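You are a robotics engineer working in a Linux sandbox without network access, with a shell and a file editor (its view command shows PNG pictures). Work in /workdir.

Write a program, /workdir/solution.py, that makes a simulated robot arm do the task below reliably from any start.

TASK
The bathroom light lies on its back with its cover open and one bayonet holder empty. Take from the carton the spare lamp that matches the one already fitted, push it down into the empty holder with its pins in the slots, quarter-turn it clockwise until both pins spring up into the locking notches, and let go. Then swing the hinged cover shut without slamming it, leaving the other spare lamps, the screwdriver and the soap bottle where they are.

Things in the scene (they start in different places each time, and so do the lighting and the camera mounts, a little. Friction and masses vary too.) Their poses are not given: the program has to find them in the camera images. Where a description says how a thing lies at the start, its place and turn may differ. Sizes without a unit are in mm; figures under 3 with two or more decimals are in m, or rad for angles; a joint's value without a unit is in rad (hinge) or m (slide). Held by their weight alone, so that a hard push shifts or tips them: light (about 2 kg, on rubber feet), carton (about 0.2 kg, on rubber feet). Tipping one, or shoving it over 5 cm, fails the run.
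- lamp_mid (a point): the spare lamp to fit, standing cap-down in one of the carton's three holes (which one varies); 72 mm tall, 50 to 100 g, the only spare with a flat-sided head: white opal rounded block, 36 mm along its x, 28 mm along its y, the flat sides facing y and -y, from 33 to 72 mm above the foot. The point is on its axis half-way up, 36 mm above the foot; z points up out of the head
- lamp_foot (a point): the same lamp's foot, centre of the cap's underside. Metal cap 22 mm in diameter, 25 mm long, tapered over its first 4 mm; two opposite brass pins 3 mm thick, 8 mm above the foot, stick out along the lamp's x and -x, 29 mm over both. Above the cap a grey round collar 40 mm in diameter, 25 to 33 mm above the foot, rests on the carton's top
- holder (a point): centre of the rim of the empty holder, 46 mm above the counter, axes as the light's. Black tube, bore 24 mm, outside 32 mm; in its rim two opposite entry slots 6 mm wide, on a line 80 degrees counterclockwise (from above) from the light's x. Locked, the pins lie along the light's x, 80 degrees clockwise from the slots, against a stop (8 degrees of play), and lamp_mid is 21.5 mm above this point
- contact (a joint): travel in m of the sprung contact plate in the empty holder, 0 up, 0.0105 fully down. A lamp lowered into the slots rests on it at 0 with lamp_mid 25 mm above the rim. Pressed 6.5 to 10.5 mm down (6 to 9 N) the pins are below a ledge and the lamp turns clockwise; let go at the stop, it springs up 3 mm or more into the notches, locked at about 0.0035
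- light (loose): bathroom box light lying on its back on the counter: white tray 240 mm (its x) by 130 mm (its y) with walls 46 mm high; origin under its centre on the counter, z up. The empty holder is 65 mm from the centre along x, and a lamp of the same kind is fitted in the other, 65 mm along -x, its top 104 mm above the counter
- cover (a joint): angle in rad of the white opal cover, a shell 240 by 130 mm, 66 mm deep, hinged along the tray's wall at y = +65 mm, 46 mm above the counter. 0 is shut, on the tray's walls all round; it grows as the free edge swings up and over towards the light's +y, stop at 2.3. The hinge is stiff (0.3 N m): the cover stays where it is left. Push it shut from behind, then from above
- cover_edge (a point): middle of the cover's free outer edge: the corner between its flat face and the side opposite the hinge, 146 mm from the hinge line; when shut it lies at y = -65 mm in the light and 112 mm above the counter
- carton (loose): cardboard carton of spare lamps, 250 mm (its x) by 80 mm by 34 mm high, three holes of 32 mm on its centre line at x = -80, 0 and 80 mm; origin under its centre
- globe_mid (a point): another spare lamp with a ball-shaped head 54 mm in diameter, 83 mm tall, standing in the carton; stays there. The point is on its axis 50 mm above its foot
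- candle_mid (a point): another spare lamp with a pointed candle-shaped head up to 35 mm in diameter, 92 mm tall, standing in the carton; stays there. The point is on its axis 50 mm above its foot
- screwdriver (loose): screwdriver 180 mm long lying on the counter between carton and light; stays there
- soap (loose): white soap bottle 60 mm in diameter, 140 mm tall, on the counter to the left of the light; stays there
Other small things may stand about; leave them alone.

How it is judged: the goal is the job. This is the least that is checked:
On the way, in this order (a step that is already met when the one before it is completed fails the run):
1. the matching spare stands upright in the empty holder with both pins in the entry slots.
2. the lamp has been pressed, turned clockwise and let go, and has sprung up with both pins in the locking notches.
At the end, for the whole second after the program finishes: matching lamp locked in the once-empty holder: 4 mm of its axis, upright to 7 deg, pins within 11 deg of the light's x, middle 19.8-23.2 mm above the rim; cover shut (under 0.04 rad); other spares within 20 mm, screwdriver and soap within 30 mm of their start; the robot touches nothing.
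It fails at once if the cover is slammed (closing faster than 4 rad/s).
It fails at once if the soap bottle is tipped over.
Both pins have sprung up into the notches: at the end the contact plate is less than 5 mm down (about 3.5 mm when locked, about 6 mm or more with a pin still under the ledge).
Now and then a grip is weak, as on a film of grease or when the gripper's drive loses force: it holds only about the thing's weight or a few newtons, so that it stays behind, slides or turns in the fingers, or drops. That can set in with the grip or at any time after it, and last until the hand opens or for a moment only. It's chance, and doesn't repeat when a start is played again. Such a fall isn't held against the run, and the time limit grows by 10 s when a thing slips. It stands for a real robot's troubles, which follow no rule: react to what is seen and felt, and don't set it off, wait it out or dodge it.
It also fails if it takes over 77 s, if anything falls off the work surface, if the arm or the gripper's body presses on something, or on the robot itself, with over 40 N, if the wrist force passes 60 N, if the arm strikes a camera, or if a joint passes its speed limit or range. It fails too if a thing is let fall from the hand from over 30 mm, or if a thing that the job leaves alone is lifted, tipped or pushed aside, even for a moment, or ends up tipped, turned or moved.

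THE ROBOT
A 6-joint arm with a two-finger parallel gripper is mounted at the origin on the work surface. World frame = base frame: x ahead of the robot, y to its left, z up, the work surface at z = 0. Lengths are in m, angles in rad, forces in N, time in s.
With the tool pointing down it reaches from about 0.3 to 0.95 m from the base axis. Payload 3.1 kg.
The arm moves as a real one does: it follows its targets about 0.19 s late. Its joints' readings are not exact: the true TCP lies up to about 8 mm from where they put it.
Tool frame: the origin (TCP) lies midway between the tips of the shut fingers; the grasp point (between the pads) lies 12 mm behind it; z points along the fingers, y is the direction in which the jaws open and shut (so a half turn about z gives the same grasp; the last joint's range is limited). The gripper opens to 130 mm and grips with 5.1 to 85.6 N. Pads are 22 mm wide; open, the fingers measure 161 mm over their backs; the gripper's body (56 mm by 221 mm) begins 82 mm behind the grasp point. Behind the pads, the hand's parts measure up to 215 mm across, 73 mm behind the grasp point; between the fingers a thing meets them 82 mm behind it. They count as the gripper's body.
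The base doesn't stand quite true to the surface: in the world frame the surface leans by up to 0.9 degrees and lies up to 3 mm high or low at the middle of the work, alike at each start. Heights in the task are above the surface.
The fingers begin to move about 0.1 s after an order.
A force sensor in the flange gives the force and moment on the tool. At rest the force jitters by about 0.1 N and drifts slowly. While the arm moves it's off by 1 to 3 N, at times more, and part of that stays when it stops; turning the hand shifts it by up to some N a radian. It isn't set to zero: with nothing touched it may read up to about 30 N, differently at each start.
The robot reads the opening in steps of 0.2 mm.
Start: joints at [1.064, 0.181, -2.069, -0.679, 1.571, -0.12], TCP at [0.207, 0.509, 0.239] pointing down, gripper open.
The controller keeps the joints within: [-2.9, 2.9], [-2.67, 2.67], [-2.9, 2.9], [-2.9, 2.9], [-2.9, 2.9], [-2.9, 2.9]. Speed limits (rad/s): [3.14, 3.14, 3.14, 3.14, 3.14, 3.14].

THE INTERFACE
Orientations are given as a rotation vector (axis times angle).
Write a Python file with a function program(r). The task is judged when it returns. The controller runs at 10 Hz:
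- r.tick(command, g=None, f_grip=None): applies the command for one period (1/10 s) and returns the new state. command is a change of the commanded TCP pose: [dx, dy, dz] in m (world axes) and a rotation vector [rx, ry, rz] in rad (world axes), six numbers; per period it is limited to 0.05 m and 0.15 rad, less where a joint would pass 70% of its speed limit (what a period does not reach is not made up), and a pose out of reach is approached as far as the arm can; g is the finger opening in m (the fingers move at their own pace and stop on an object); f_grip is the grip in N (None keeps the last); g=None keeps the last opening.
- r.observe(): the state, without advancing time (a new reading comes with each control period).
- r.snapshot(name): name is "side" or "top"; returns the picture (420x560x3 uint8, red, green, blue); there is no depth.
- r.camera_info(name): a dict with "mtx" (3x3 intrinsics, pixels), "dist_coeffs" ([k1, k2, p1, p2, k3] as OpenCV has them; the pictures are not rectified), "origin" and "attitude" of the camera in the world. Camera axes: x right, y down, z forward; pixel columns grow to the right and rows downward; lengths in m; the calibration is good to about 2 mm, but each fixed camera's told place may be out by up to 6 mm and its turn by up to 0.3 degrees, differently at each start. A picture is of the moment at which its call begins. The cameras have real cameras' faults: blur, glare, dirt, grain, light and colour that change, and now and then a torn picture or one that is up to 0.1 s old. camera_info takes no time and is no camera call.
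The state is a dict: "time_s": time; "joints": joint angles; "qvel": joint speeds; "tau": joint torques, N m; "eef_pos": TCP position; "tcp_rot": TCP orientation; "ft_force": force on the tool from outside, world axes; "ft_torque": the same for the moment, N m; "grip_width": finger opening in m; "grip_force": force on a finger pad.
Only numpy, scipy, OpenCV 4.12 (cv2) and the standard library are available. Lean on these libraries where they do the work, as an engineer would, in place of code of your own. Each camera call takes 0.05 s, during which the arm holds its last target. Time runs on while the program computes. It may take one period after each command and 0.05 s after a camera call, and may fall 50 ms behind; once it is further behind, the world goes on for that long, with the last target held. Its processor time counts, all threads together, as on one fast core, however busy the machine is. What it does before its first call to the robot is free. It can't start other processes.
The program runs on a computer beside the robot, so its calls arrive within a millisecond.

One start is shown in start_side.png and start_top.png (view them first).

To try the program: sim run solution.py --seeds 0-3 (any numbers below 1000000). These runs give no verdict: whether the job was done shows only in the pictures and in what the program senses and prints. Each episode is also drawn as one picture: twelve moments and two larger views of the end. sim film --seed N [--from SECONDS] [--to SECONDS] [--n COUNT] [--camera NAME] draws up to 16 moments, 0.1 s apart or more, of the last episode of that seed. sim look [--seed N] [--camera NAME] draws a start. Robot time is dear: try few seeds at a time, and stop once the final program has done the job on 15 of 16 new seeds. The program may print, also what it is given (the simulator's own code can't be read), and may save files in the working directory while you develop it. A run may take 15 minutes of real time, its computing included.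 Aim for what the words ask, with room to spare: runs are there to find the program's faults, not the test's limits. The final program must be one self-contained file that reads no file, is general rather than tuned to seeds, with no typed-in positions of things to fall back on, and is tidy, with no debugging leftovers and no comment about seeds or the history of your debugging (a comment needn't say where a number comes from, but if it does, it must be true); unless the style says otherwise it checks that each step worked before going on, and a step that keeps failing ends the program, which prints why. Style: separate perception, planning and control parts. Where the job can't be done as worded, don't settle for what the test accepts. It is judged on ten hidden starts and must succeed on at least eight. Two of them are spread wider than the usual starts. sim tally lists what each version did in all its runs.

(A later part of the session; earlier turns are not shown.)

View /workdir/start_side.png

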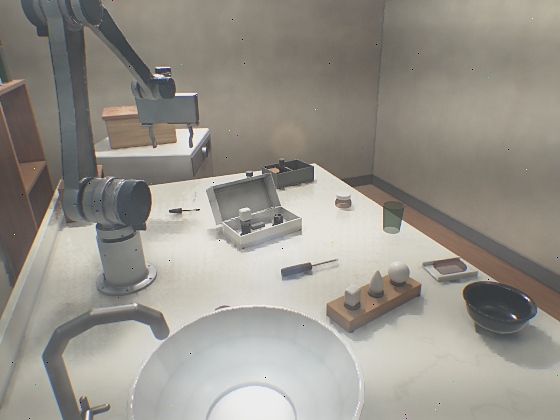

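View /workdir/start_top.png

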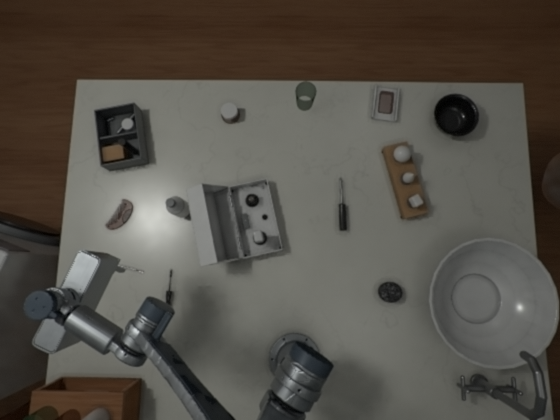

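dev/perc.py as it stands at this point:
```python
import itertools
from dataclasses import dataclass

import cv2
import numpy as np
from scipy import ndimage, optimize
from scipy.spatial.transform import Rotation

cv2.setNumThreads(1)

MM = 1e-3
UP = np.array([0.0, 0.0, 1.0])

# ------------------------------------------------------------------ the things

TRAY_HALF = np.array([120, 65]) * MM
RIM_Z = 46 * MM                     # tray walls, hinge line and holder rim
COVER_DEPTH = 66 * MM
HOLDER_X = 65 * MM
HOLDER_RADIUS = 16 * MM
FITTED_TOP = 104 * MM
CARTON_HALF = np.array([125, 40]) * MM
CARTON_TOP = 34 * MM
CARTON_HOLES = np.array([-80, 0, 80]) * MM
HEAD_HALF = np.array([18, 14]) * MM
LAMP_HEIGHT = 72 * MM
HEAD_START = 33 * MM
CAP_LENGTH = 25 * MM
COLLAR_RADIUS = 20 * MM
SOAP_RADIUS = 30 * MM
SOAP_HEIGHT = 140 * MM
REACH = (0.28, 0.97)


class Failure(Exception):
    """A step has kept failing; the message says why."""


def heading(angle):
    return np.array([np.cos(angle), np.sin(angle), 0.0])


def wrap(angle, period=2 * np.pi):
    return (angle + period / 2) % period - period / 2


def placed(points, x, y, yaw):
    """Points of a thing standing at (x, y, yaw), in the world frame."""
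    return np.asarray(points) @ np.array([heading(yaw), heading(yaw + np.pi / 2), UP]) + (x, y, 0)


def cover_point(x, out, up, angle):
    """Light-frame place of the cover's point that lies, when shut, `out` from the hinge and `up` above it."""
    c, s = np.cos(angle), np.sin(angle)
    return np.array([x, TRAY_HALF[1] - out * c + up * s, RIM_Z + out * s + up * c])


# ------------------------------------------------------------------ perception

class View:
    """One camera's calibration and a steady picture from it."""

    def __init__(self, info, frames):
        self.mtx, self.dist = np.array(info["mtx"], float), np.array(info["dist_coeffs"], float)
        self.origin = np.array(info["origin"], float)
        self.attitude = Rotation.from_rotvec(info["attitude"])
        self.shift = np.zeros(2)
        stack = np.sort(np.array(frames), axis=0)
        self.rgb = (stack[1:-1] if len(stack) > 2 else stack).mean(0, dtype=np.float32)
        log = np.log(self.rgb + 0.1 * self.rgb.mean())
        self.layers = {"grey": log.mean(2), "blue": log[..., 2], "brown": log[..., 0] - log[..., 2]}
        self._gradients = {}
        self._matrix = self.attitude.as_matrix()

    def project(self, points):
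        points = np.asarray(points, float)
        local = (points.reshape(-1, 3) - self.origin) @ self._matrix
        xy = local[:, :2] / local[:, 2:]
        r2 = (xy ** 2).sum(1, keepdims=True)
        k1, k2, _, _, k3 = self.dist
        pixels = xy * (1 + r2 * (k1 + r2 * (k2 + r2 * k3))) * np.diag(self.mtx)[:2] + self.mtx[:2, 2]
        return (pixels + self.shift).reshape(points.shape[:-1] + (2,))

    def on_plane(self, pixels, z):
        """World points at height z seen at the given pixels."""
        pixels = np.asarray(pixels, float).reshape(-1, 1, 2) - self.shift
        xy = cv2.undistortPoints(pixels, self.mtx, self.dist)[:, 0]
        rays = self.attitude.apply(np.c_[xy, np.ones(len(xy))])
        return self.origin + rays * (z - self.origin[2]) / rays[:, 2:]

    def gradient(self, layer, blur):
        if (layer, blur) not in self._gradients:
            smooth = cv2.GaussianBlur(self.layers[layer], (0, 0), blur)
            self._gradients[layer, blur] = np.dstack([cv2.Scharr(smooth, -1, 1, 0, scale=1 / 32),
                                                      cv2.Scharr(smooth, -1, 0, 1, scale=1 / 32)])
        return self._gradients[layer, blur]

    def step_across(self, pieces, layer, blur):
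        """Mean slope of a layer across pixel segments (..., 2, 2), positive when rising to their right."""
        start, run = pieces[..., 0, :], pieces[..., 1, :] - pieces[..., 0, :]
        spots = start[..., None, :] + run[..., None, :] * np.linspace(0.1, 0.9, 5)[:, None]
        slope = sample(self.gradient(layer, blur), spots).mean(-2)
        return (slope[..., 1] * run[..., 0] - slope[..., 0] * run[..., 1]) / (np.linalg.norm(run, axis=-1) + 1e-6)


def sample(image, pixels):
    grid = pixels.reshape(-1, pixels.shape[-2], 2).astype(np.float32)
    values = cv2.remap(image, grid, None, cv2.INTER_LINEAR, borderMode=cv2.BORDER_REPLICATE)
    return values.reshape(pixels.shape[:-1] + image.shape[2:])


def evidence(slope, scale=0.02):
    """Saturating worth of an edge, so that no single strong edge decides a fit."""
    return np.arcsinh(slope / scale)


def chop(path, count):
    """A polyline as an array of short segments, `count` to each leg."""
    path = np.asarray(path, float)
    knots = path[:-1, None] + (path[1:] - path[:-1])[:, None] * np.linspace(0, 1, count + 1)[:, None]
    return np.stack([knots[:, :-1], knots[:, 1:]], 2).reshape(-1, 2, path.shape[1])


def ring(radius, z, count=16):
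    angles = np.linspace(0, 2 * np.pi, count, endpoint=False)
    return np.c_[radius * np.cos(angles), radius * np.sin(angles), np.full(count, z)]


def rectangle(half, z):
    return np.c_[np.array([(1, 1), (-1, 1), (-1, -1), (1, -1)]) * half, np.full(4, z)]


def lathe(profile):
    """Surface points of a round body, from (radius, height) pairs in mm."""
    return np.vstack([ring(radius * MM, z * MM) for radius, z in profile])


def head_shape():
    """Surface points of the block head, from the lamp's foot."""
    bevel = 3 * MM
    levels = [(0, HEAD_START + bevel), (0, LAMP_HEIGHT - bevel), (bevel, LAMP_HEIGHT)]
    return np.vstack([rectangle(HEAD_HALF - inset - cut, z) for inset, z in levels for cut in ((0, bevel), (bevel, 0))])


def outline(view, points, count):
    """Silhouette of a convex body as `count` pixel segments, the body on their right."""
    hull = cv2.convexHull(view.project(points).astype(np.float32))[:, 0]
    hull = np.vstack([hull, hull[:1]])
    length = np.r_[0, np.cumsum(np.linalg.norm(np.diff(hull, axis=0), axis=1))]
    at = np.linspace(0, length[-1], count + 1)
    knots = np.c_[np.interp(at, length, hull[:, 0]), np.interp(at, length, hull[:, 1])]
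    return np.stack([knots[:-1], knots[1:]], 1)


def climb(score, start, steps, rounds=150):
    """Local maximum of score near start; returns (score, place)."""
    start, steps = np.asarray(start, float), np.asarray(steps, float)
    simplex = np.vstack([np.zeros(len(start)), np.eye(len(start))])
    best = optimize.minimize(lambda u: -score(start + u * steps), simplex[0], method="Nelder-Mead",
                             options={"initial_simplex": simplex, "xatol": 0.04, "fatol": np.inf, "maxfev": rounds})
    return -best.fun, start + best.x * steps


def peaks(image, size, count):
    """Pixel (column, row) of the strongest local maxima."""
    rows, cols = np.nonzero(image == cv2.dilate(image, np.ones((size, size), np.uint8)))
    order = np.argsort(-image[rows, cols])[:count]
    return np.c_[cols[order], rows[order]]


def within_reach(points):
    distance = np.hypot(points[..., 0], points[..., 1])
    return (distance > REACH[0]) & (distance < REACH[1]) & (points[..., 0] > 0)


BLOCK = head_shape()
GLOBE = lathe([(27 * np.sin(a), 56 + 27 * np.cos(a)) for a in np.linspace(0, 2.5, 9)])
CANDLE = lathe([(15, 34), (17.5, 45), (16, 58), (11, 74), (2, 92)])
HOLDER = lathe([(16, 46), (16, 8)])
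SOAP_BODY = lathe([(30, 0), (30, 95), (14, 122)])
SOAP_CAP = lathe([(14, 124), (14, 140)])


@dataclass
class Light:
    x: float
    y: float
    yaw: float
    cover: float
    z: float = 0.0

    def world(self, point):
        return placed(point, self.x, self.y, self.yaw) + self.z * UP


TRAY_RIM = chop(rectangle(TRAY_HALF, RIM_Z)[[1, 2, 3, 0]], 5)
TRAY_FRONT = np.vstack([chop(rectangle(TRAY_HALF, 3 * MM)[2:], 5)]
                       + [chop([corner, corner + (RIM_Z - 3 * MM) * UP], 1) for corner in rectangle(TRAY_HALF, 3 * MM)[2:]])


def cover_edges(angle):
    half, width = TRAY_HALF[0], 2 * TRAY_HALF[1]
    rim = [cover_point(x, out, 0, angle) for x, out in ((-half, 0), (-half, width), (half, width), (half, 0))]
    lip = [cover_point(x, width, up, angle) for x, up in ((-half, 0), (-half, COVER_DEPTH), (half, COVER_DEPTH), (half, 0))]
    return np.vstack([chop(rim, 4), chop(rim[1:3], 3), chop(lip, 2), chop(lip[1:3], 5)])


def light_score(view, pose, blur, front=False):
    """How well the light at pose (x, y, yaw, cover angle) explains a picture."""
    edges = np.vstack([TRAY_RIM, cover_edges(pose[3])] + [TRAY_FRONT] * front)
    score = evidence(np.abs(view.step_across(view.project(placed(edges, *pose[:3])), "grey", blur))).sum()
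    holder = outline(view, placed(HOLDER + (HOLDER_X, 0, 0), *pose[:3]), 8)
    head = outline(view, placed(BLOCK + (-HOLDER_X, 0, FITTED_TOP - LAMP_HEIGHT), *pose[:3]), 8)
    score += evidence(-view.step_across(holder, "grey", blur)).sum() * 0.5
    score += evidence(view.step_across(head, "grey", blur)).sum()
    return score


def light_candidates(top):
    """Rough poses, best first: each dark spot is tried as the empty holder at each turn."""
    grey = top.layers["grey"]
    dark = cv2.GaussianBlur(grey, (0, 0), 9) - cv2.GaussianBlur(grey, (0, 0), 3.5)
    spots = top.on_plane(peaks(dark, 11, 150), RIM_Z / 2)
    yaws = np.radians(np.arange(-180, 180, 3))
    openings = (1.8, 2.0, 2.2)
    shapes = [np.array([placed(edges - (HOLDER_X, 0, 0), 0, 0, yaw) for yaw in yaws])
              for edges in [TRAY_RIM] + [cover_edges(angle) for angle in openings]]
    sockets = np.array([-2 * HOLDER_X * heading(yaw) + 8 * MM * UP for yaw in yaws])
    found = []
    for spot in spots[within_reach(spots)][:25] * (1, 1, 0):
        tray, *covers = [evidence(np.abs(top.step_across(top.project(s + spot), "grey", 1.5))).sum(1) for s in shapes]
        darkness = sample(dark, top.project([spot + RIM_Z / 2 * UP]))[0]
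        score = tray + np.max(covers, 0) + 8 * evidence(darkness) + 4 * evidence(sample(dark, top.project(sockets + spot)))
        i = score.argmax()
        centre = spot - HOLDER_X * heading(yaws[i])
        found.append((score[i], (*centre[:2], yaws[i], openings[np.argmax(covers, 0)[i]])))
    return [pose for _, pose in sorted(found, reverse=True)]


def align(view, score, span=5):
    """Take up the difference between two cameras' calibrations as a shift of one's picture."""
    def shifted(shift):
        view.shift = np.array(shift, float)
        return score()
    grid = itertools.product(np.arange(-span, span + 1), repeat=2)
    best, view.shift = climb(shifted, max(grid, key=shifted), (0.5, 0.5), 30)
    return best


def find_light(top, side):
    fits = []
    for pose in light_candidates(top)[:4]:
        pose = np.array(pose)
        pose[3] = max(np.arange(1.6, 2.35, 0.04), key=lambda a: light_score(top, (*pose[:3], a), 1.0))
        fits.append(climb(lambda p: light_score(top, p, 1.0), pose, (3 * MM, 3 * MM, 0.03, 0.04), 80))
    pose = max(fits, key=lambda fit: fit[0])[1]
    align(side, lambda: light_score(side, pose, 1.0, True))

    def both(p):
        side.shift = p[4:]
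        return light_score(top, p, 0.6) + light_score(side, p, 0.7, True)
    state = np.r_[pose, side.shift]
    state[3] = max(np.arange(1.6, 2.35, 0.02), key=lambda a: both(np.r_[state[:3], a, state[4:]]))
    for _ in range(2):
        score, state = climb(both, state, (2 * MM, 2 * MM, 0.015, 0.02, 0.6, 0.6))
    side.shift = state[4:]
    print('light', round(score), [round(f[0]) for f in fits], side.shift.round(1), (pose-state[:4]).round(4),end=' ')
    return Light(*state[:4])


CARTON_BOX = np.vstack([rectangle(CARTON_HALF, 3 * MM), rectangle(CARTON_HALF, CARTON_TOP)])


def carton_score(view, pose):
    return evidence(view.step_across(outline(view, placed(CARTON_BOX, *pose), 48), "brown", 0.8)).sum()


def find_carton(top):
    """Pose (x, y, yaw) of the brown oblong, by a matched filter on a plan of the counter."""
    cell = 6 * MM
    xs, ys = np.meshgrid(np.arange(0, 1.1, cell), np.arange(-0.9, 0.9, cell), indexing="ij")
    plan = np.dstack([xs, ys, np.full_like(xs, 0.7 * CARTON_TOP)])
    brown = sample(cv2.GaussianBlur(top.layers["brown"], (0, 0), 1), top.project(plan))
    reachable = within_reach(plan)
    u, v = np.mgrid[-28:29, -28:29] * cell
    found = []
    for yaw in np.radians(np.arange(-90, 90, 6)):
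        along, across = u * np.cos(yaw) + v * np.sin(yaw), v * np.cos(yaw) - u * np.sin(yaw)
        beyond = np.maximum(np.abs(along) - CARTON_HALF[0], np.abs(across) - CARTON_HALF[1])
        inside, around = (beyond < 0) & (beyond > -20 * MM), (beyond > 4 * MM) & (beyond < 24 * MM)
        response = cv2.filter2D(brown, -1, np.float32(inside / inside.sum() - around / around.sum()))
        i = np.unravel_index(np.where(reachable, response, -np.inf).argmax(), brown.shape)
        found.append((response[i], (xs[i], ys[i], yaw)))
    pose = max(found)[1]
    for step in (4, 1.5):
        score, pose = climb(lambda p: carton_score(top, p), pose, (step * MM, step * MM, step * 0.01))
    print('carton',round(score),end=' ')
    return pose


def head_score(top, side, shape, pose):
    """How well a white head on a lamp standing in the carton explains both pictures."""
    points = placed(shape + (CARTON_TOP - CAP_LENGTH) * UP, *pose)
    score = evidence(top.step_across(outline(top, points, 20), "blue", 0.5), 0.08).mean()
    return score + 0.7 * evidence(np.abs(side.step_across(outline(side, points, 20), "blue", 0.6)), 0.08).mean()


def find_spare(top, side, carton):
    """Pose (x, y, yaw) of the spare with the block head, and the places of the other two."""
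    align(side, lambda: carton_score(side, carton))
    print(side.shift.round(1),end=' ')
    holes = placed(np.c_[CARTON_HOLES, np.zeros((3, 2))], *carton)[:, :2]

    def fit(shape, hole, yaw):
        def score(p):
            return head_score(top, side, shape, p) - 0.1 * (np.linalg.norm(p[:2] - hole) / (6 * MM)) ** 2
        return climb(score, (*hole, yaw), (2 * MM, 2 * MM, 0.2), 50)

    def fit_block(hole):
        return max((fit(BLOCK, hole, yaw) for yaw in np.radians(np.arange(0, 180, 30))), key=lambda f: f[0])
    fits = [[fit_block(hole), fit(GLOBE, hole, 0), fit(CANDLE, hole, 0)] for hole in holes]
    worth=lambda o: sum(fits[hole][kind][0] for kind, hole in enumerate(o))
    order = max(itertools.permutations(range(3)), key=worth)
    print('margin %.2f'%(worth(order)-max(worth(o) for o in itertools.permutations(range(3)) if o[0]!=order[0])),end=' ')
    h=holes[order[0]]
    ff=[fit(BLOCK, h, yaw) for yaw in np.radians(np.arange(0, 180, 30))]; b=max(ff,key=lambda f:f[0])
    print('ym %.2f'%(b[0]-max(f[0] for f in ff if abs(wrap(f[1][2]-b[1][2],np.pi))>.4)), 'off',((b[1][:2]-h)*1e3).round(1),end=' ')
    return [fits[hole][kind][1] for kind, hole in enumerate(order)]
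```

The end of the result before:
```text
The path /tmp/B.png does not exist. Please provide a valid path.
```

```bash
cd /workdir; python3 - <<'E'
import re
s=open('dev/perc.py').read()
s=s.replace('''        inside, around = (beyond < 0) & (beyond > -20 * MM), (beyond > 4 * MM) & (beyond < 24 * MM)
        response = cv2.filter2D(brown, -1, np.float32(inside / inside.sum() - around / around.sum()))
''','''        inside, around = (beyond < 0) & (beyond > -20 * MM), (beyond > 4 * MM) & (beyond < 24 * MM)
        quarters = [(along * i > 0) & (across * j > 0) for i in (-1, 1) for j in (-1, 1)]
        kernels = [(inside & q) / (inside & q).sum() - (around & q) / (around & q).sum() for q in quarters]
        response = np.min([cv2.filter2D(brown, -1, np.float32(kernel)) for kernel in kernels], axis=0)
''')
a=s.index('def light_candidates'); b=s.index('def align')
s=s[:a]+'''def light_candidates(top):
    """Rough poses, best first, from the pattern of dark fittings on the tray's white floor."""
    plan = counter_plan(4 * MM, 12 * MM)
    grey = top.layers["grey"]
    picture = sample(grey - cv2.GaussianBlur(grey, (0, 0), 12), top.project(plan))
    u, v = np.mgrid[-28:29, -28:29] * 4 * MM
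    best, turn = np.full(picture.shape, -1, np.float32), np.zeros(picture.shape)
    for yaw in np.radians(np.arange(-180, 180, 8)):
        along, across = u * np.cos(yaw) + v * np.sin(yaw), v * np.cos(yaw) - u * np.sin(yaw)
        pattern = sum(-depth * (np.hypot(along - x, across - y) < radius) for x, y, radius, depth in TRAY_FITTINGS)
        floor = np.float32((np.abs(along) < 105 * MM) & (np.abs(across) < 50 * MM))
        pattern = cv2.GaussianBlur(np.float32(pattern), (0, 0), 1)
        pattern = (pattern - pattern[floor > 0].mean()) * floor
        spread = cv2.filter2D(picture ** 2, -1, floor) - cv2.filter2D(picture, -1, floor) ** 2 / floor.sum()
        match = cv2.filter2D(picture, -1, pattern) / np.sqrt((spread + 1) * (pattern ** 2).sum())
        turn[match > best] = yaw
        best = np.maximum(best, match)
    best[~within_reach(plan)] = -1
    print([round(float(best[r,c]),2) for c,r in peaks(best,7,4)],end=' ')
    return [(*plan[row, col, :2], turn[row, col], 2.0) for col, row in peaks(best, 7, 5)]


'''+s[b:]
s=s.replace('''def within_reach''','''def counter_plan(cell, z):
    """A grid of world points over the arm's reach, at height z."""
    xs, ys = np.meshgrid(np.arange(0.1, 1.05, cell), np.arange(-0.75, 0.75, cell), indexing="ij")
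    return np.dstack([xs, ys, np.full_like(xs, z)])


def within_reach''')
s=s.replace('''    xs, ys = np.meshgrid(np.arange(0, 1.1, cell), np.arange(-0.9, 0.9, cell), indexing="ij")
    plan = np.dstack([xs, ys, np.full_like(xs, 0.7 * CARTON_TOP)])
''','''    plan = counter_plan(cell, 0.7 * CARTON_TOP)
''').replace("(xs[i], ys[i], yaw)","(*plan[i][:2], yaw)")
s=s.replace("TRAY_RIM = ","""TRAY_FITTINGS = [(HOLDER_X, 0, 22 * MM, 1), (-HOLDER_X, 0, 22 * MM, 0.4), (0, -35 * MM, 9 * MM, 1),
                 (-10 * MM, 32 * MM, 11 * MM, 0.4), (10 * MM, 32 * MM, 11 * MM, 0.4)]   # x, y, radius, darkness
TRAY_RIM = """)
open('dev/perc.py','w').write(s)
E
sed -i 's/^K=4/np.set_printoptions(suppress=True)/' dev/tp.py
OMP_NUM_THREADS=1 python3 dev/tp.py 2>&1 | tail -64
```

View /tmp/A.png

View /tmp/B.png

```text
0 [0.78, 0.78, 0.78, 0.78] light 125 [27, 38, 45, 27] [0.9 6.1] [ 0.001   0.0002 -0.0041  0.006 ] carton 86 [-1.8  1.9] margin 1.18 ym 0.68 off [-0.  -1.5] 
    L [   0.374    0.062 -163.534    2.081] C [ 0.46  -0.176 21.104] rel yaw -25 t 0.89 0.53
1 [0.81, 0.78, 0.78, 0.78] light 237 [38, 45, 42, 91] [4.8 1.1] [-0.001  -0.     -0.0131 -0.0124] carton 90 [4.  3.8] margin 1.09 ym 0.72 off [ 0.7 -0.6] 
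    L [ 0.604  0.049 12.898  2.097] C [ 0.426 -0.209  9.563] rel yaw 4 t 0.88 0.51
2 [0.8, 0.79, 0.79, 0.79] light 78 [25, 25, 26, 21] [ 1.8 -8.2] [-0.0006 -0.0002 -0.0076  0.0063] carton 86 [-2.6 -0. ] margin 1.23 ym 0.51 off [ 0.5 -1. ] 
    L [ 0.273  0.026 98.637  1.832] C [  0.448  -0.382 -14.277] rel yaw -18 t 0.89 0.51
3 [0.76, 0.74, 0.72, 0.71] light 117 [46, 27, 34, 43] [-3.2 -1. ] [ 0.0008 -0.0002 -0.0042 -0.0031] carton 90 [-1.2  1.1] margin 1.11 ym 0.47 off [ 2.1 -0. ] 
    L [   0.322    0.129 -154.198    1.567] C [  0.472  -0.305 -25.587] rel yaw -1 t 0.89 0.50
4 [0.79, 0.79, 0.79, 0.79] light 79 [24, 22, 21, 29] [-3.  -3.8] [-0.0017 -0.0008  0.0272 -0.0389] carton 96 [1.1 1.4] margin 1.19 ym 0.52 off [-0.1 -0.8] 
    L [   0.342    0.082 -166.267    2.336] C [ 0.423 -0.199 -2.105] rel yaw -4 t 0.90 0.51
5 [0.75, 0.74, 0.74, 0.74] light 84 [40, 32, 33, 23] [-3.  -5.4] [-0.0003 -0.0003  0.0001 -0.0153] carton 85 [-0.2 -0. ] margin 0.88 ym 0.50 off [-0.2  1.1] 
    L [  0.759   0.024 145.438   1.724] C [  0.376  -0.195 -26.17 ] rel yaw -14 t 0.87 0.52
6 [0.79, 0.79, 0.78, 0.77] light 108 [25, 42, 33, 36] [3.9 5.2] [-0.002  -0.0034 -0.0125 -0.006 ] carton 99 [ 0.1 -1. ] margin 0.99 ym 0.46 off [ 0.2 -1.2] 
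    L [  0.503   0.034 102.08    1.668] C [ 0.505 -0.215 -2.83 ] rel yaw 20 t 0.89 0.51
7 [0.78, 0.78, 0.77, 0.77] light 125 [56, 31, 37, 35] [ 2.7 -0.8] [ 0.0029 -0.0025  0.0095 -0.0445] carton 94 [-2.1 -0.1] margin 0.97 ym 0.45 off [ 2.  -0.3] 
    L [   0.311    0.141 -132.09     2.299] C [ 0.576 -0.17   4.256] rel yaw -16 t 0.88 0.50
8 [0.78, 0.78, 0.78, 0.78] light 133 [42, 35, 47, 27] [ 0.4 -1.8] [-0.0015  0.0079 -0.1391 -0.7453] carton 98 [0.1 2.7] margin 0.71 ym 0.44 off [-1.1 -1.1] 
    L [  0.595   0.206 -89.055   2.193] C [ 0.547 -0.354 -9.908] rel yaw -15 t 0.91 0.50
9 [0.76, 0.76, 0.76, 0.76] light 128 [19, 47, 23, 31] [-6.3  4.1] [-0.0015 -0.0007 -0.0033 -0.0082] carton 80 [-5.   1.9] margin 0.93 ym 0.54 off [-0.1 -0.6] 
    L [  0.768   0.09  173.63    1.604] C [ 0.576 -0.311 -9.784] rel yaw -25 t 0.89 0.51
10 [0.77, 0.77, 0.77, 0.77] light 131 [62, 31, 14, 61] [-0.7 -4.2] [ 0.0017 -0.0008  0.0011  0.0372] carton 91 [-1.3 -1. ] margin 1.11 ym 0.52 off [ 0.  -0.8] 
    L [ 0.688 -0.014 82.632  2.136] C [ 0.56  -0.41  -9.665] rel yaw -9 t 0.86 0.50
11 [0.74, 0.73, 0.71, 0.71] light 74 [20, 20, 10, 26] [ 2.1 -5.9] [0.0006 0.0007 0.0012 0.0256] carton 28 [ 1.6 -1.1] margin 0.66 ym 0.31 off [-0.1  0.1] 
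    L [   0.7      0.121 -133.492    2.092] C [  0.542  -0.364 -36.613] rel yaw 1 t 0.87 0.52
12 [0.79, 0.79, 0.79, 0.78] light 106 [33, 51, 34, 28] [-2.1 -2.3] [ 0.0003 -0.0052 -0.0184  0.003 ] carton 64 [ 2.8 -0.7] margin 0.22 ym 0.16 off [-2.3 -1.3] 
    L [  0.281   0.162 -91.211   1.521] C [ 0.469 -0.303 10.556] rel yaw -82 t 0.90 0.52
13 [0.76, 0.75, 0.75, 0.74] light 125 [42, 40, 48, 25] [0.1 5.9] [-0.0005 -0.0001 -0.0031 -0.0101] carton 84 [-2.7  1. ] margin 0.91 ym 0.45 off [2.1 0.9] 
    L [  0.668   0.012 157.58    2.315] C [ 0.603 -0.146 19.181] rel yaw 18 t 0.87 0.53
14 [0.74, 0.72, 0.71, 0.7] light 244 [31, 109, 34, 31] [0.5 2.4] [-0.0001  0.     -0.003  -0.0123] carton 73 [0.3 2. ] margin 0.78 ym 0.51 off [ 2.9 -0.9] 
    L [ 0.455 -0.003 10.745  1.976] C [ 0.656 -0.198 13.042] rel yaw -30 t 0.90 0.53
15 [0.78, 0.78, 0.77, 0.76] light 229 [17, 29, 19, 104] [ 0.3 -0.1] [-0.0001 -0.001   0.0027  0.014 ] carton 79 [-0.   2.6] margin 0.62 ym 0.42 off [ 1.4 -0.1] 
    L [  0.517   0.192 -13.473   2.058] C [ 0.599 -0.332 19.601] rel yaw 17 t 0.92 0.52
16 [0.78, 0.77, 0.77, 0.77] light 83 [37, 38, 29, 32] [ 1.6 -3.4] [0.0003 0.0008 0.0015 0.0139] carton 94 [ 1. -0.] margin 1.17 ym 0.67 off [-0.8 -2.3] 
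    L [   0.651    0.167 -127.466    1.936] C [ 0.434 -0.214 23.752] rel yaw 15 t 0.94 0.55
17 [0.78, 0.78, 0.78, 0.78] light 117 [45, 17, 34, 30] [-4.1 -1.1] [-0.0003  0.0005 -0.0036  0.1099] carton 82 [2.1 1.3] margin 1.06 ym 0.54 off [ 0.  -0.5] 
    L [  0.685   0.102 167.531   1.652] C [ 0.529 -0.28  14.782] rel yaw 7 t 0.90 0.50
18 [0.78, 0.78, 0.77, 0.77] light 89 [17, 23, 18, 27] [5.7 0.9] [-0.0003  0.0018  0.0213 -0.783 ] carton 90 [-0.7  0.5] margin 1.09 ym 0.48 off [ 1.  -1.3] 
    L [   0.343    0.086 -185.725    2.311] C [  0.46   -0.393 -29.036] rel yaw 11 t 0.93 0.51
19 [0.77, 0.77, 0.76, 0.74] light 98 [38, 35, 25, 36] [ 5.4 -5.1] [ 0.0009  0.0002 -0.0158 -0.0186] carton 84 [-0.3  2.1] margin 0.79 ym 0.36 off [ 1.  -1.5] 
    L [  0.49    0.203 -81.973   1.846] C [  0.52   -0.261 -14.089] rel yaw -7 t 0.87 0.51
20 [0.81, 0.8, 0.79, 0.78] light 115 [33, 59, 34, 36] [-2.2 -0.6] [ 0.0011  0.001   0.0082 -0.0062] carton 55 [7.2 0.5] margin 0.26 ym 0.25 off [8.2 2.5] 
    L [ 0.564  0.02  95.797  1.626] C [  0.44   -0.434 -10.093] rel yaw -8 t 0.85 0.52
21 [0.76, 0.76, 0.76, 0.76] light 116 [22, 35, 43, 21] [-6.6 -6.7] [-0.001   0.0007  0.0061  0.0607] carton 84 [-2.1  5. ] margin 0.82 ym 0.36 off [ 1.1 -0.6] 
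    L [   0.322    0.135 -123.454    1.65 ] C [  0.577  -0.363 -10.472] rel yaw 6 t 0.89 0.51
22 [0.73, 0.71, 0.71, 0.7] light 276 [124, 55, 59, 25] [-0.1 -2.2] [ 0.0003  0.     -0.0026  0.0054] carton 88 [-0.9 -0.2] margin 1.05 ym 0.50 off [ 2.3 -0.3] 
    L [0.581 0.146 4.415 1.925] C [ 0.521 -0.32  10.038] rel yaw -25 t 0.85 0.50
23 [0.76, 0.76, 0.75, 0.72] light 99 [41, 29, 24, 33] [-3.8 -1.6] [-0.0008 -0.0006  0.0268 -0.0019] carton 99 [-2.5  1.8] margin 0.92 ym 0.42 off [ 0.9 -1.5] 
    L [  0.286   0.149 -93.238   1.657] C [  0.512  -0.359 -17.943] rel yaw -3 t 0.86 0.50
24 [0.72, 0.7, 0.69, 0.68] light 125 [28, 40, 37, 48] [-4.7 -3.4] [0.0013 0.0009 0.0078 0.045 ] carton 100 [3.5 4.7] margin 1.21 ym 0.46 off [ 0.4 -0.2] 
    L [ 0.446  0.056 45.397  1.8  ] C [  0.484  -0.314 -33.136] rel yaw -7 t 0.87 0.50
25 [0.7, 0.68, 0.68, 0.67] light 115 [36, 51, 32, 26] [-1.  -5.2] [ 0.0005 -0.0009  0.0093 -0.307 ] carton 89 [ 2.6 -0.7] margin 0.72 ym 0.70 off [ 0.7 -1.2] 
    L [  0.494   0.038 100.823   2.108] C [  0.409  -0.299 -13.7  ] rel yaw 17 t 0.86 0.50
26 [0.84, 0.8, 0.8, 0.79] light 107 [39, 38, 43, 34] [ 1.3 -2.3] [-0.0004  0.0018  0.0167 -0.0087] carton 77 [2.1 0.6] margin 0.96 ym 0.48 off [0.4 0.2] 
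    L [  0.708   0.027 165.143   2.318] C [ 0.594 -0.348  0.135] rel yaw -8 t 0.89 0.51
27 [0.73, 0.7, 0.68, 0.68] light 227 [98, 25, 41, 54] [-2.9  0.4] [ 0.0003  0.0005 -0.0015 -0.012 ] carton 94 [-4.2  2.2] margin 0.85 ym 0.46 off [ 2.  -0.7] 
    L [ 0.455  0.082 -4.374  2.231] C [  0.599  -0.347 -28.328] rel yaw -17 t 0.89 0.52
28 [0.8, 0.79, 0.78, 0.78] light 104 [26, 38, 21, 29] [5.1 6.4] [-0.0018  0.0013  0.0338  0.0812] carton 87 [1.7 2.3] margin 0.45 ym 0.41 off [ 1.  -0.8] 
    L [   0.344    0.112 -155.94     1.714] C [ 0.386 -0.253 29.827] rel yaw 18 t 0.94 0.50
29 [0.78, 0.78, 0.77, 0.76] light 108 [26, 21, 42, 49] [-5.6  0.7] [-0.0006  0.0004 -0.0133 -0.0115] carton 98 [-0.5  3.2] margin 1.01 ym 0.39 off [ 1.6 -0.7] 
    L [  0.252   0.152 -71.567   1.773] C [  0.424  -0.401 -33.104] rel yaw 5 t 0.86 0.51
```

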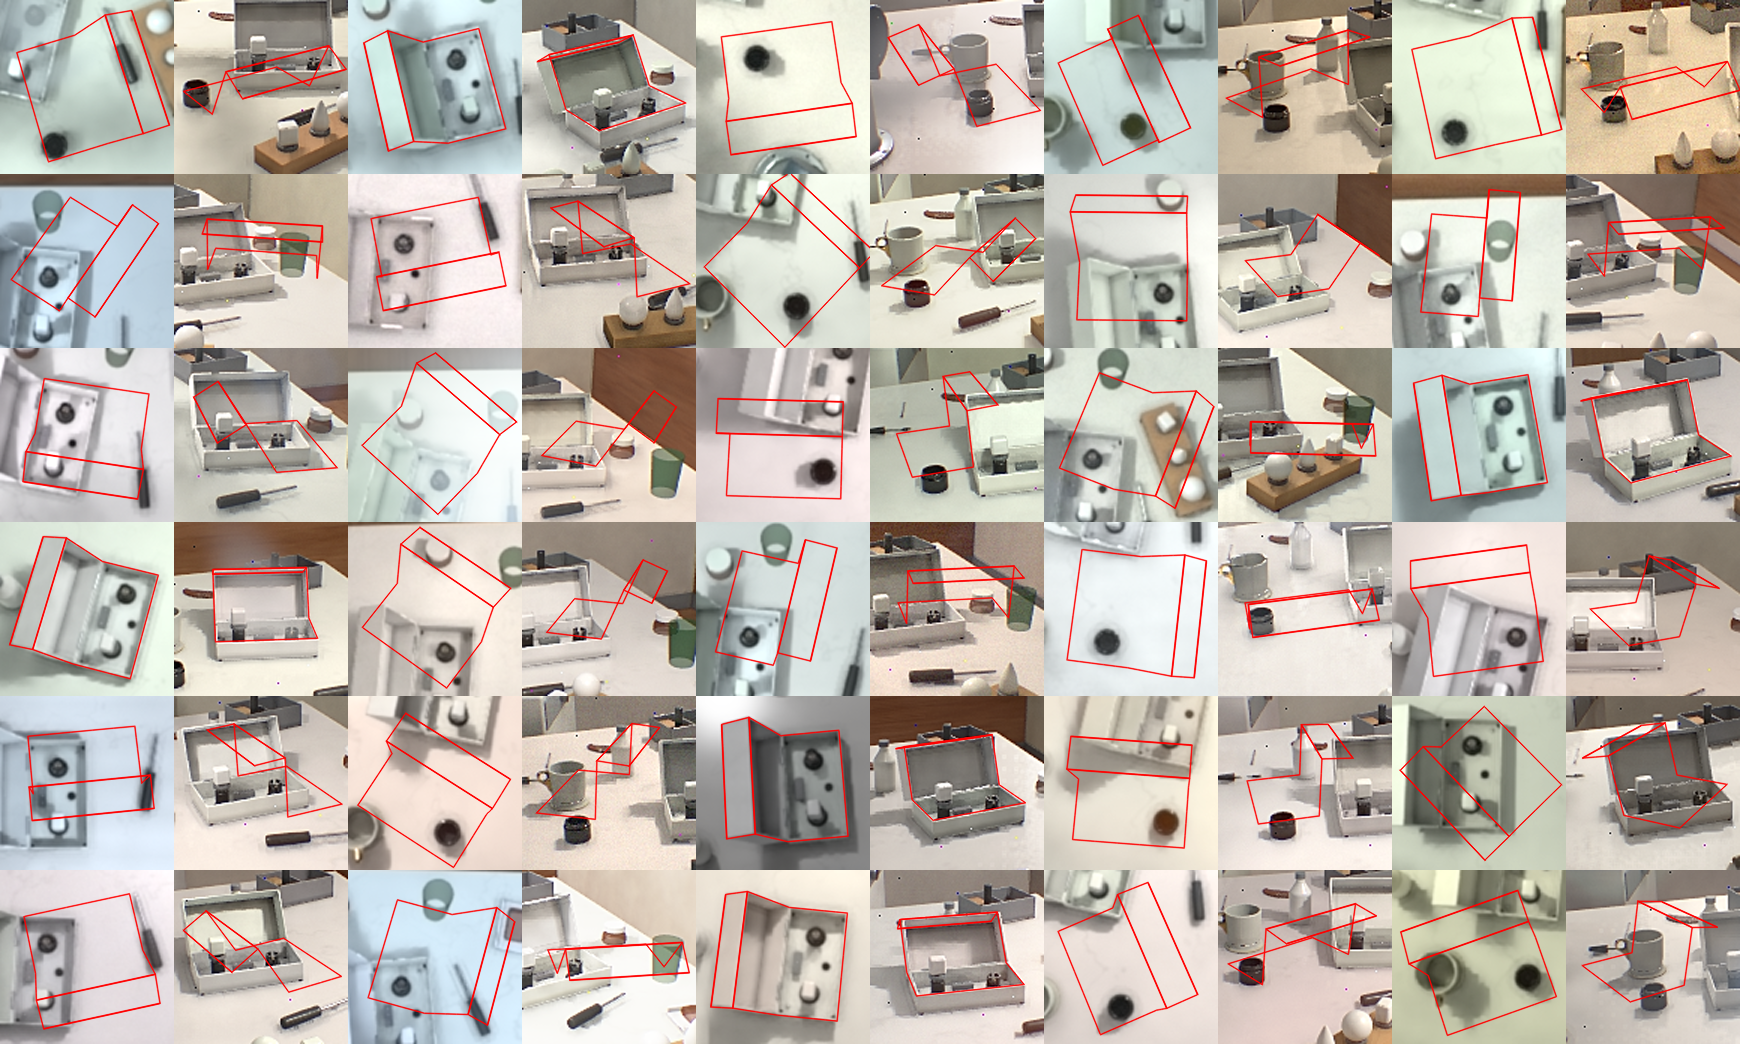

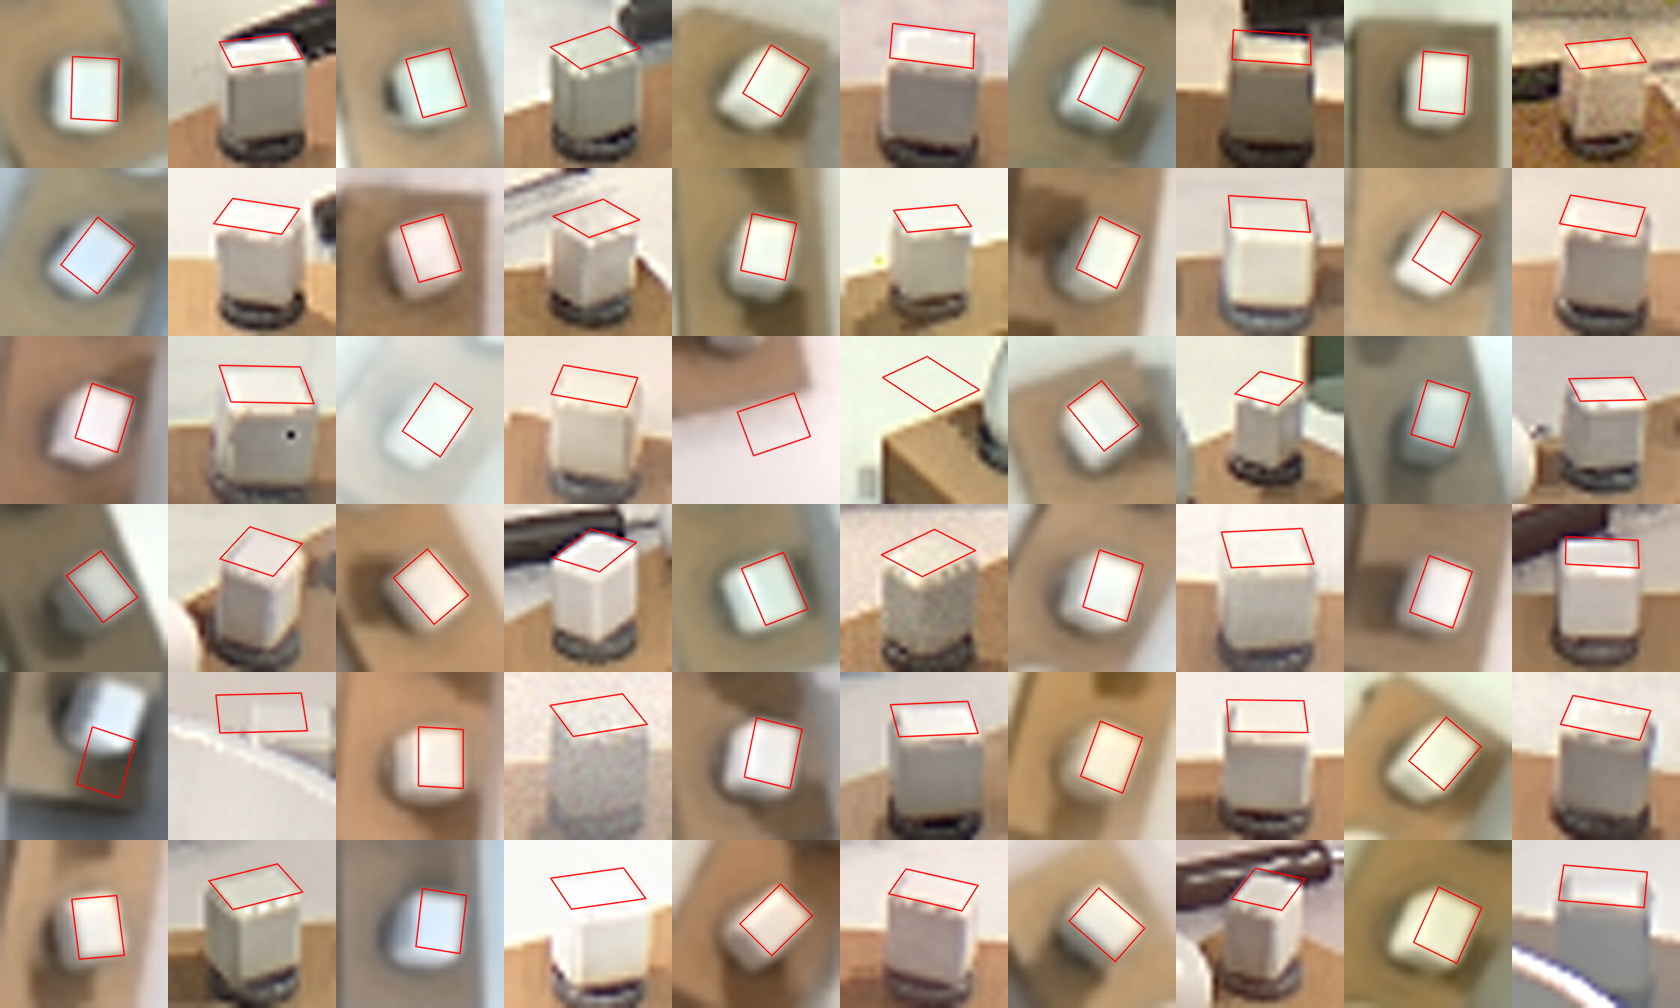

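```bash
cd /workdir; python3 - <<'E'
s=open('dev/perc.py').read()
a=s.index('def light_candidates'); b=s.index('def align')
s=s[:a]+'''def darkness(view, size):
    """How much darker than its surroundings a spot of about `size` pixels' radius is."""
    grey = view.layers["grey"]
    return cv2.GaussianBlur(grey, (0, 0), 1.5 * size) - cv2.GaussianBlur(grey, (0, 0), 0.55 * size)


def light_candidates(top):
    """Rough poses, best first: each dark spot is tried as the empty holder at each turn."""
    large, small = darkness(top, 6), darkness(top, 2.5)
    spots = top.on_plane(peaks(large, 9, 250), RIM_Z / 2)
    yaws = np.radians(np.arange(-180, 180, 3))
    openings = (1.8, 2.0, 2.2)

    def turned(points):
        return np.array([placed(np.subtract(points, (HOLDER_X, 0, 0)), 0, 0, yaw) for yaw in yaws])
    shapes = np.array([turned(np.vstack([TRAY_RIM, cover_edges(angle)])) for angle in openings])
    grommets = turned(GROMMET)
    found = []
    for spot in spots[within_reach(spots)][:60] * (1, 1, 0):
        grommet = evidence(sample(small, top.project(grommets + spot)))
        likely = np.argsort(-grommet)[:16]
        edges = evidence(top.line_strength(top.project(shapes[:, likely] + spot), "grey", 1.5)).sum(-1)
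        score = edges + 10 * grommet[likely]
        opening, i = np.unravel_index(score.argmax(), score.shape)
        yaw = yaws[likely[i]]
        found.append((score.max(), (*(spot - HOLDER_X * heading(yaw))[:2], yaw, openings[opening])))
    print([round(float(f[0])) for f in sorted(found, reverse=True)[:4]],end=' ')
    return [pose for _, pose in sorted(found, reverse=True)]


'''+s[b:]
a=s.index('TRAY_FITTINGS'); b=s.index('TRAY_RIM =')
s=s[:a]+"GROMMET = np.array([0, -35, 8]) * MM\n"+s[b:]
a=s.index('    def step_across'); b=s.index('def sample')
s=s[:a]+'''    def _slopes(self, pieces, layer, blur):
        start, run = pieces[..., 0, :], pieces[..., 1, :] - pieces[..., 0, :]
        spots = start[..., None, :] + run[..., None, :] * np.linspace(0.1, 0.9, 5)[:, None]
        slope = sample(self.gradient(layer, blur), spots)
        run = (run / (np.linalg.norm(run, axis=-1, keepdims=True) + 1e-6))[..., None, :]
        return slope[..., 1] * run[..., 0] - slope[..., 0] * run[..., 1], (slope * run).sum(-1)

    def step_across(self, pieces, layer, blur):
        """Mean slope of a layer across pixel segments (..., 2, 2), positive when rising to their right."""
        return self._slopes(pieces, layer, blur)[0].mean(-1)

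    def line_strength(self, pieces, layer, blur):
        """Strength of an edge of either sign that runs along each segment; clutter counts against it."""
        across, along = self._slopes(pieces, layer, blur)
        return np.maximum(np.abs(across.mean(-1)) - np.abs(along).mean(-1), 0)


'''+s[b:]
s=s.replace('evidence(np.abs(view.step_across(view.project(placed(edges, *pose[:3])), "grey", blur))).sum()','evidence(view.line_strength(view.project(placed(edges, *pose[:3])), "grey", blur)).sum()')
s=s.replace('''    pose = max(found)[1]
''','''    pose = np.array(max(found)[1])
    slid = [pose + shift * heading(pose[2]) + turn * UP for shift in np.arange(-60, 61, 4) * MM for turn in (-0.04, 0, 0.04)]
    pose = max(slid, key=lambda p: carton_score(top, p))
''')
open('dev/perc.py','w').write(s)
E
OMP_NUM_THREADS=1 python3 dev/tp.py 2>&1 | tail -64
```

View /tmp/A.png

```text
0 [58, 56, 54, 54] light 95 [27, 42, 38, 44] [-6.2 -4.7] [-0.0031 -0.0009 -0.0232  0.0383] carton 86 [-1.7  1.9] margin 1.18 ym 0.68 off [-0.  -1.3] 
    L [  0.208   0.451 -23.597   1.881] C [ 0.46  -0.176 21.121] rel yaw -25 t 0.44 0.52
1 [69, 58, 57, 55] light 207 [81, 48, 37, 29] [4.7 1. ] [-0.0011  0.0003 -0.0155 -0.0141] carton 90 [4.  3.8] margin 1.09 ym 0.72 off [ 0.8 -0.5] 
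    L [ 0.604  0.048 13.058  2.103] C [ 0.426 -0.209  9.512] rel yaw 4 t 0.45 0.52
2 [65, 65, 63, 58] light 103 [31, 50, 37, 30] [ 2.8 -2.9] [ 0.0007 -0.0013  0.0046 -0.0141] carton 86 [-2.3 -0. ] margin 1.23 ym 0.52 off [ 0.7 -1. ] 
    L [   0.471    0.21  -103.294    1.703] C [  0.448  -0.382 -14.386] rel yaw -18 t 0.45 0.52
3 [55, 55, 55, 54] light 93 [30, 33, 44, 20] [-2.5 -4.7] [-0.001  -0.001  -0.0036  0.0351] carton 90 [-1.1  1.1] margin 1.10 ym 0.47 off [ 1.9 -0.2] 
    L [  0.203   0.433 -25.933   1.931] C [  0.472  -0.305 -25.641] rel yaw -1 t 0.44 0.51
4 [69, 61, 55, 54] light 212 [78, 32, 47, 47] [ 1.7 -1.1] [-0.0006 -0.0011 -0.0145  0.0429] carton 96 [1.1 1.4] margin 1.19 ym 0.52 off [ 0.  -0.8] 
    L [  0.642   0.017 -11.541   1.927] C [ 0.423 -0.199 -2.11 ] rel yaw -4 t 0.45 0.51
5 [61, 54, 52, 51] light 93 [42, 15, 41, 35] [ 1.9 -6.1] [0.0005 0.0013 0.0079 0.0005] carton 85 [-0.2 -0. ] margin 0.88 ym 0.50 off [-0.2  1.1] 
    L [0.043 0.589 7.408 2.015] C [  0.376  -0.195 -26.147] rel yaw -14 t 0.45 0.51
6 [66, 56, 55, 54] light 194 [67, 27, 30, 41] [ 1.9 -1.4] [ 0.0003  0.0004  0.0054 -0.0162] carton 99 [ 0.1 -1. ] margin 0.99 ym 0.46 off [ 0.1 -1. ] 
    L [ 0.424  0.097 -4.563  2.203] C [ 0.505 -0.215 -2.856] rel yaw 20 t 0.45 0.50
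7 [65, 64, 57, 57] light 98 [61, 26, 46, 44] [ 0.8 -3.2] [-0.0008 -0.     -0.0003  0.0219] carton 94 [-2.1 -0.1] margin 0.97 ym 0.45 off [ 2.  -0.3] 
    L [   0.503    0.195 -100.475    2.429] C [ 0.576 -0.17   4.272] rel yaw -16 t 0.47 0.51
8 [76, 63, 62, 60] light 212 [99, 39, 43, 46] [-0.4  0.1] [-0.0002  0.0002 -0.0013  0.0054] carton 98 [0.1 2.7] margin 0.71 ym 0.44 off [-1.1 -1. ] 
    L [0.537 0.131 7.773 2.186] C [ 0.547 -0.354 -9.894] rel yaw -16 t 0.42 0.51
9 [68, 59, 55, 55] light 236 [91, 41, 38, 44] [-2.9 -0.8] [-0.0005  0.0002 -0.0034 -0.011 ] carton 80 [-5.   1.9] margin 0.92 ym 0.54 off [-0.1 -0.5] 
    L [0.638 0.09  7.496 2.124] C [ 0.576 -0.311 -9.786] rel yaw -25 t 0.44 0.50
10 [79, 63, 60, 59] light 222 [102, 43, 45, 52] [-1.3 -2.5] [ 0.0004  0.0004  0.0048 -0.0134] carton 91 [-1.3 -1. ] margin 1.11 ym 0.52 off [ 0.  -0.9] 
    L [  0.635   0.056 -10.356   2.176] C [ 0.56  -0.41  -9.669] rel yaw -9 t 0.44 0.50
11 [49, 45, 43, 43] light 36 [32, 20, 21, 34] [ 2.3 -4.1] [0.0003 0.001  0.0006 1.0886] Traceback (most recent call last):
  File "/workdir/dev/tp.py", line 19, in <module>
    A.append(np.hstack([tile(v,l.world([0,.06,.07]),v.project(l.world(e)),58,1.5) for v in(top,side)]))
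                        ~~~~^^^^^^^^^^^^^^^^^^^^^^^^^^^^^^^^^^^^^^^^^^^^^^^^^^^^^
  File "/workdir/dev/tp.py", line 7, in tile
    im=v.rgb[y0:y0+2*half,x0:x0+2*half,::-1]; im=(im*255/np.percentile(im,99.5)).clip(0,255).astype(np.uint8)
                                                         ~~~~~~~~~~~~~^^^^^^^^^
    return _quantile_unchecked(
        a, q, axis, out, overwrite_input, method, keepdims, weights)
    return _ureduce(a,
                    func=_quantile_ureduce_func,
    ...<5 lines>...
                    overwrite_input=overwrite_input,
                    method=method)
    r = func(a, **kwargs)
    result = _quantile(arr,
                       quantiles=q,
    ...<2 lines>...
                       out=out,
                       weights=wgt)
    slices_having_nans = np.isnan(arr[-1, ...])
                                  ~~~^^^^^^^^^
IndexError: index -1 is out of bounds for axis 0 with size 0
```

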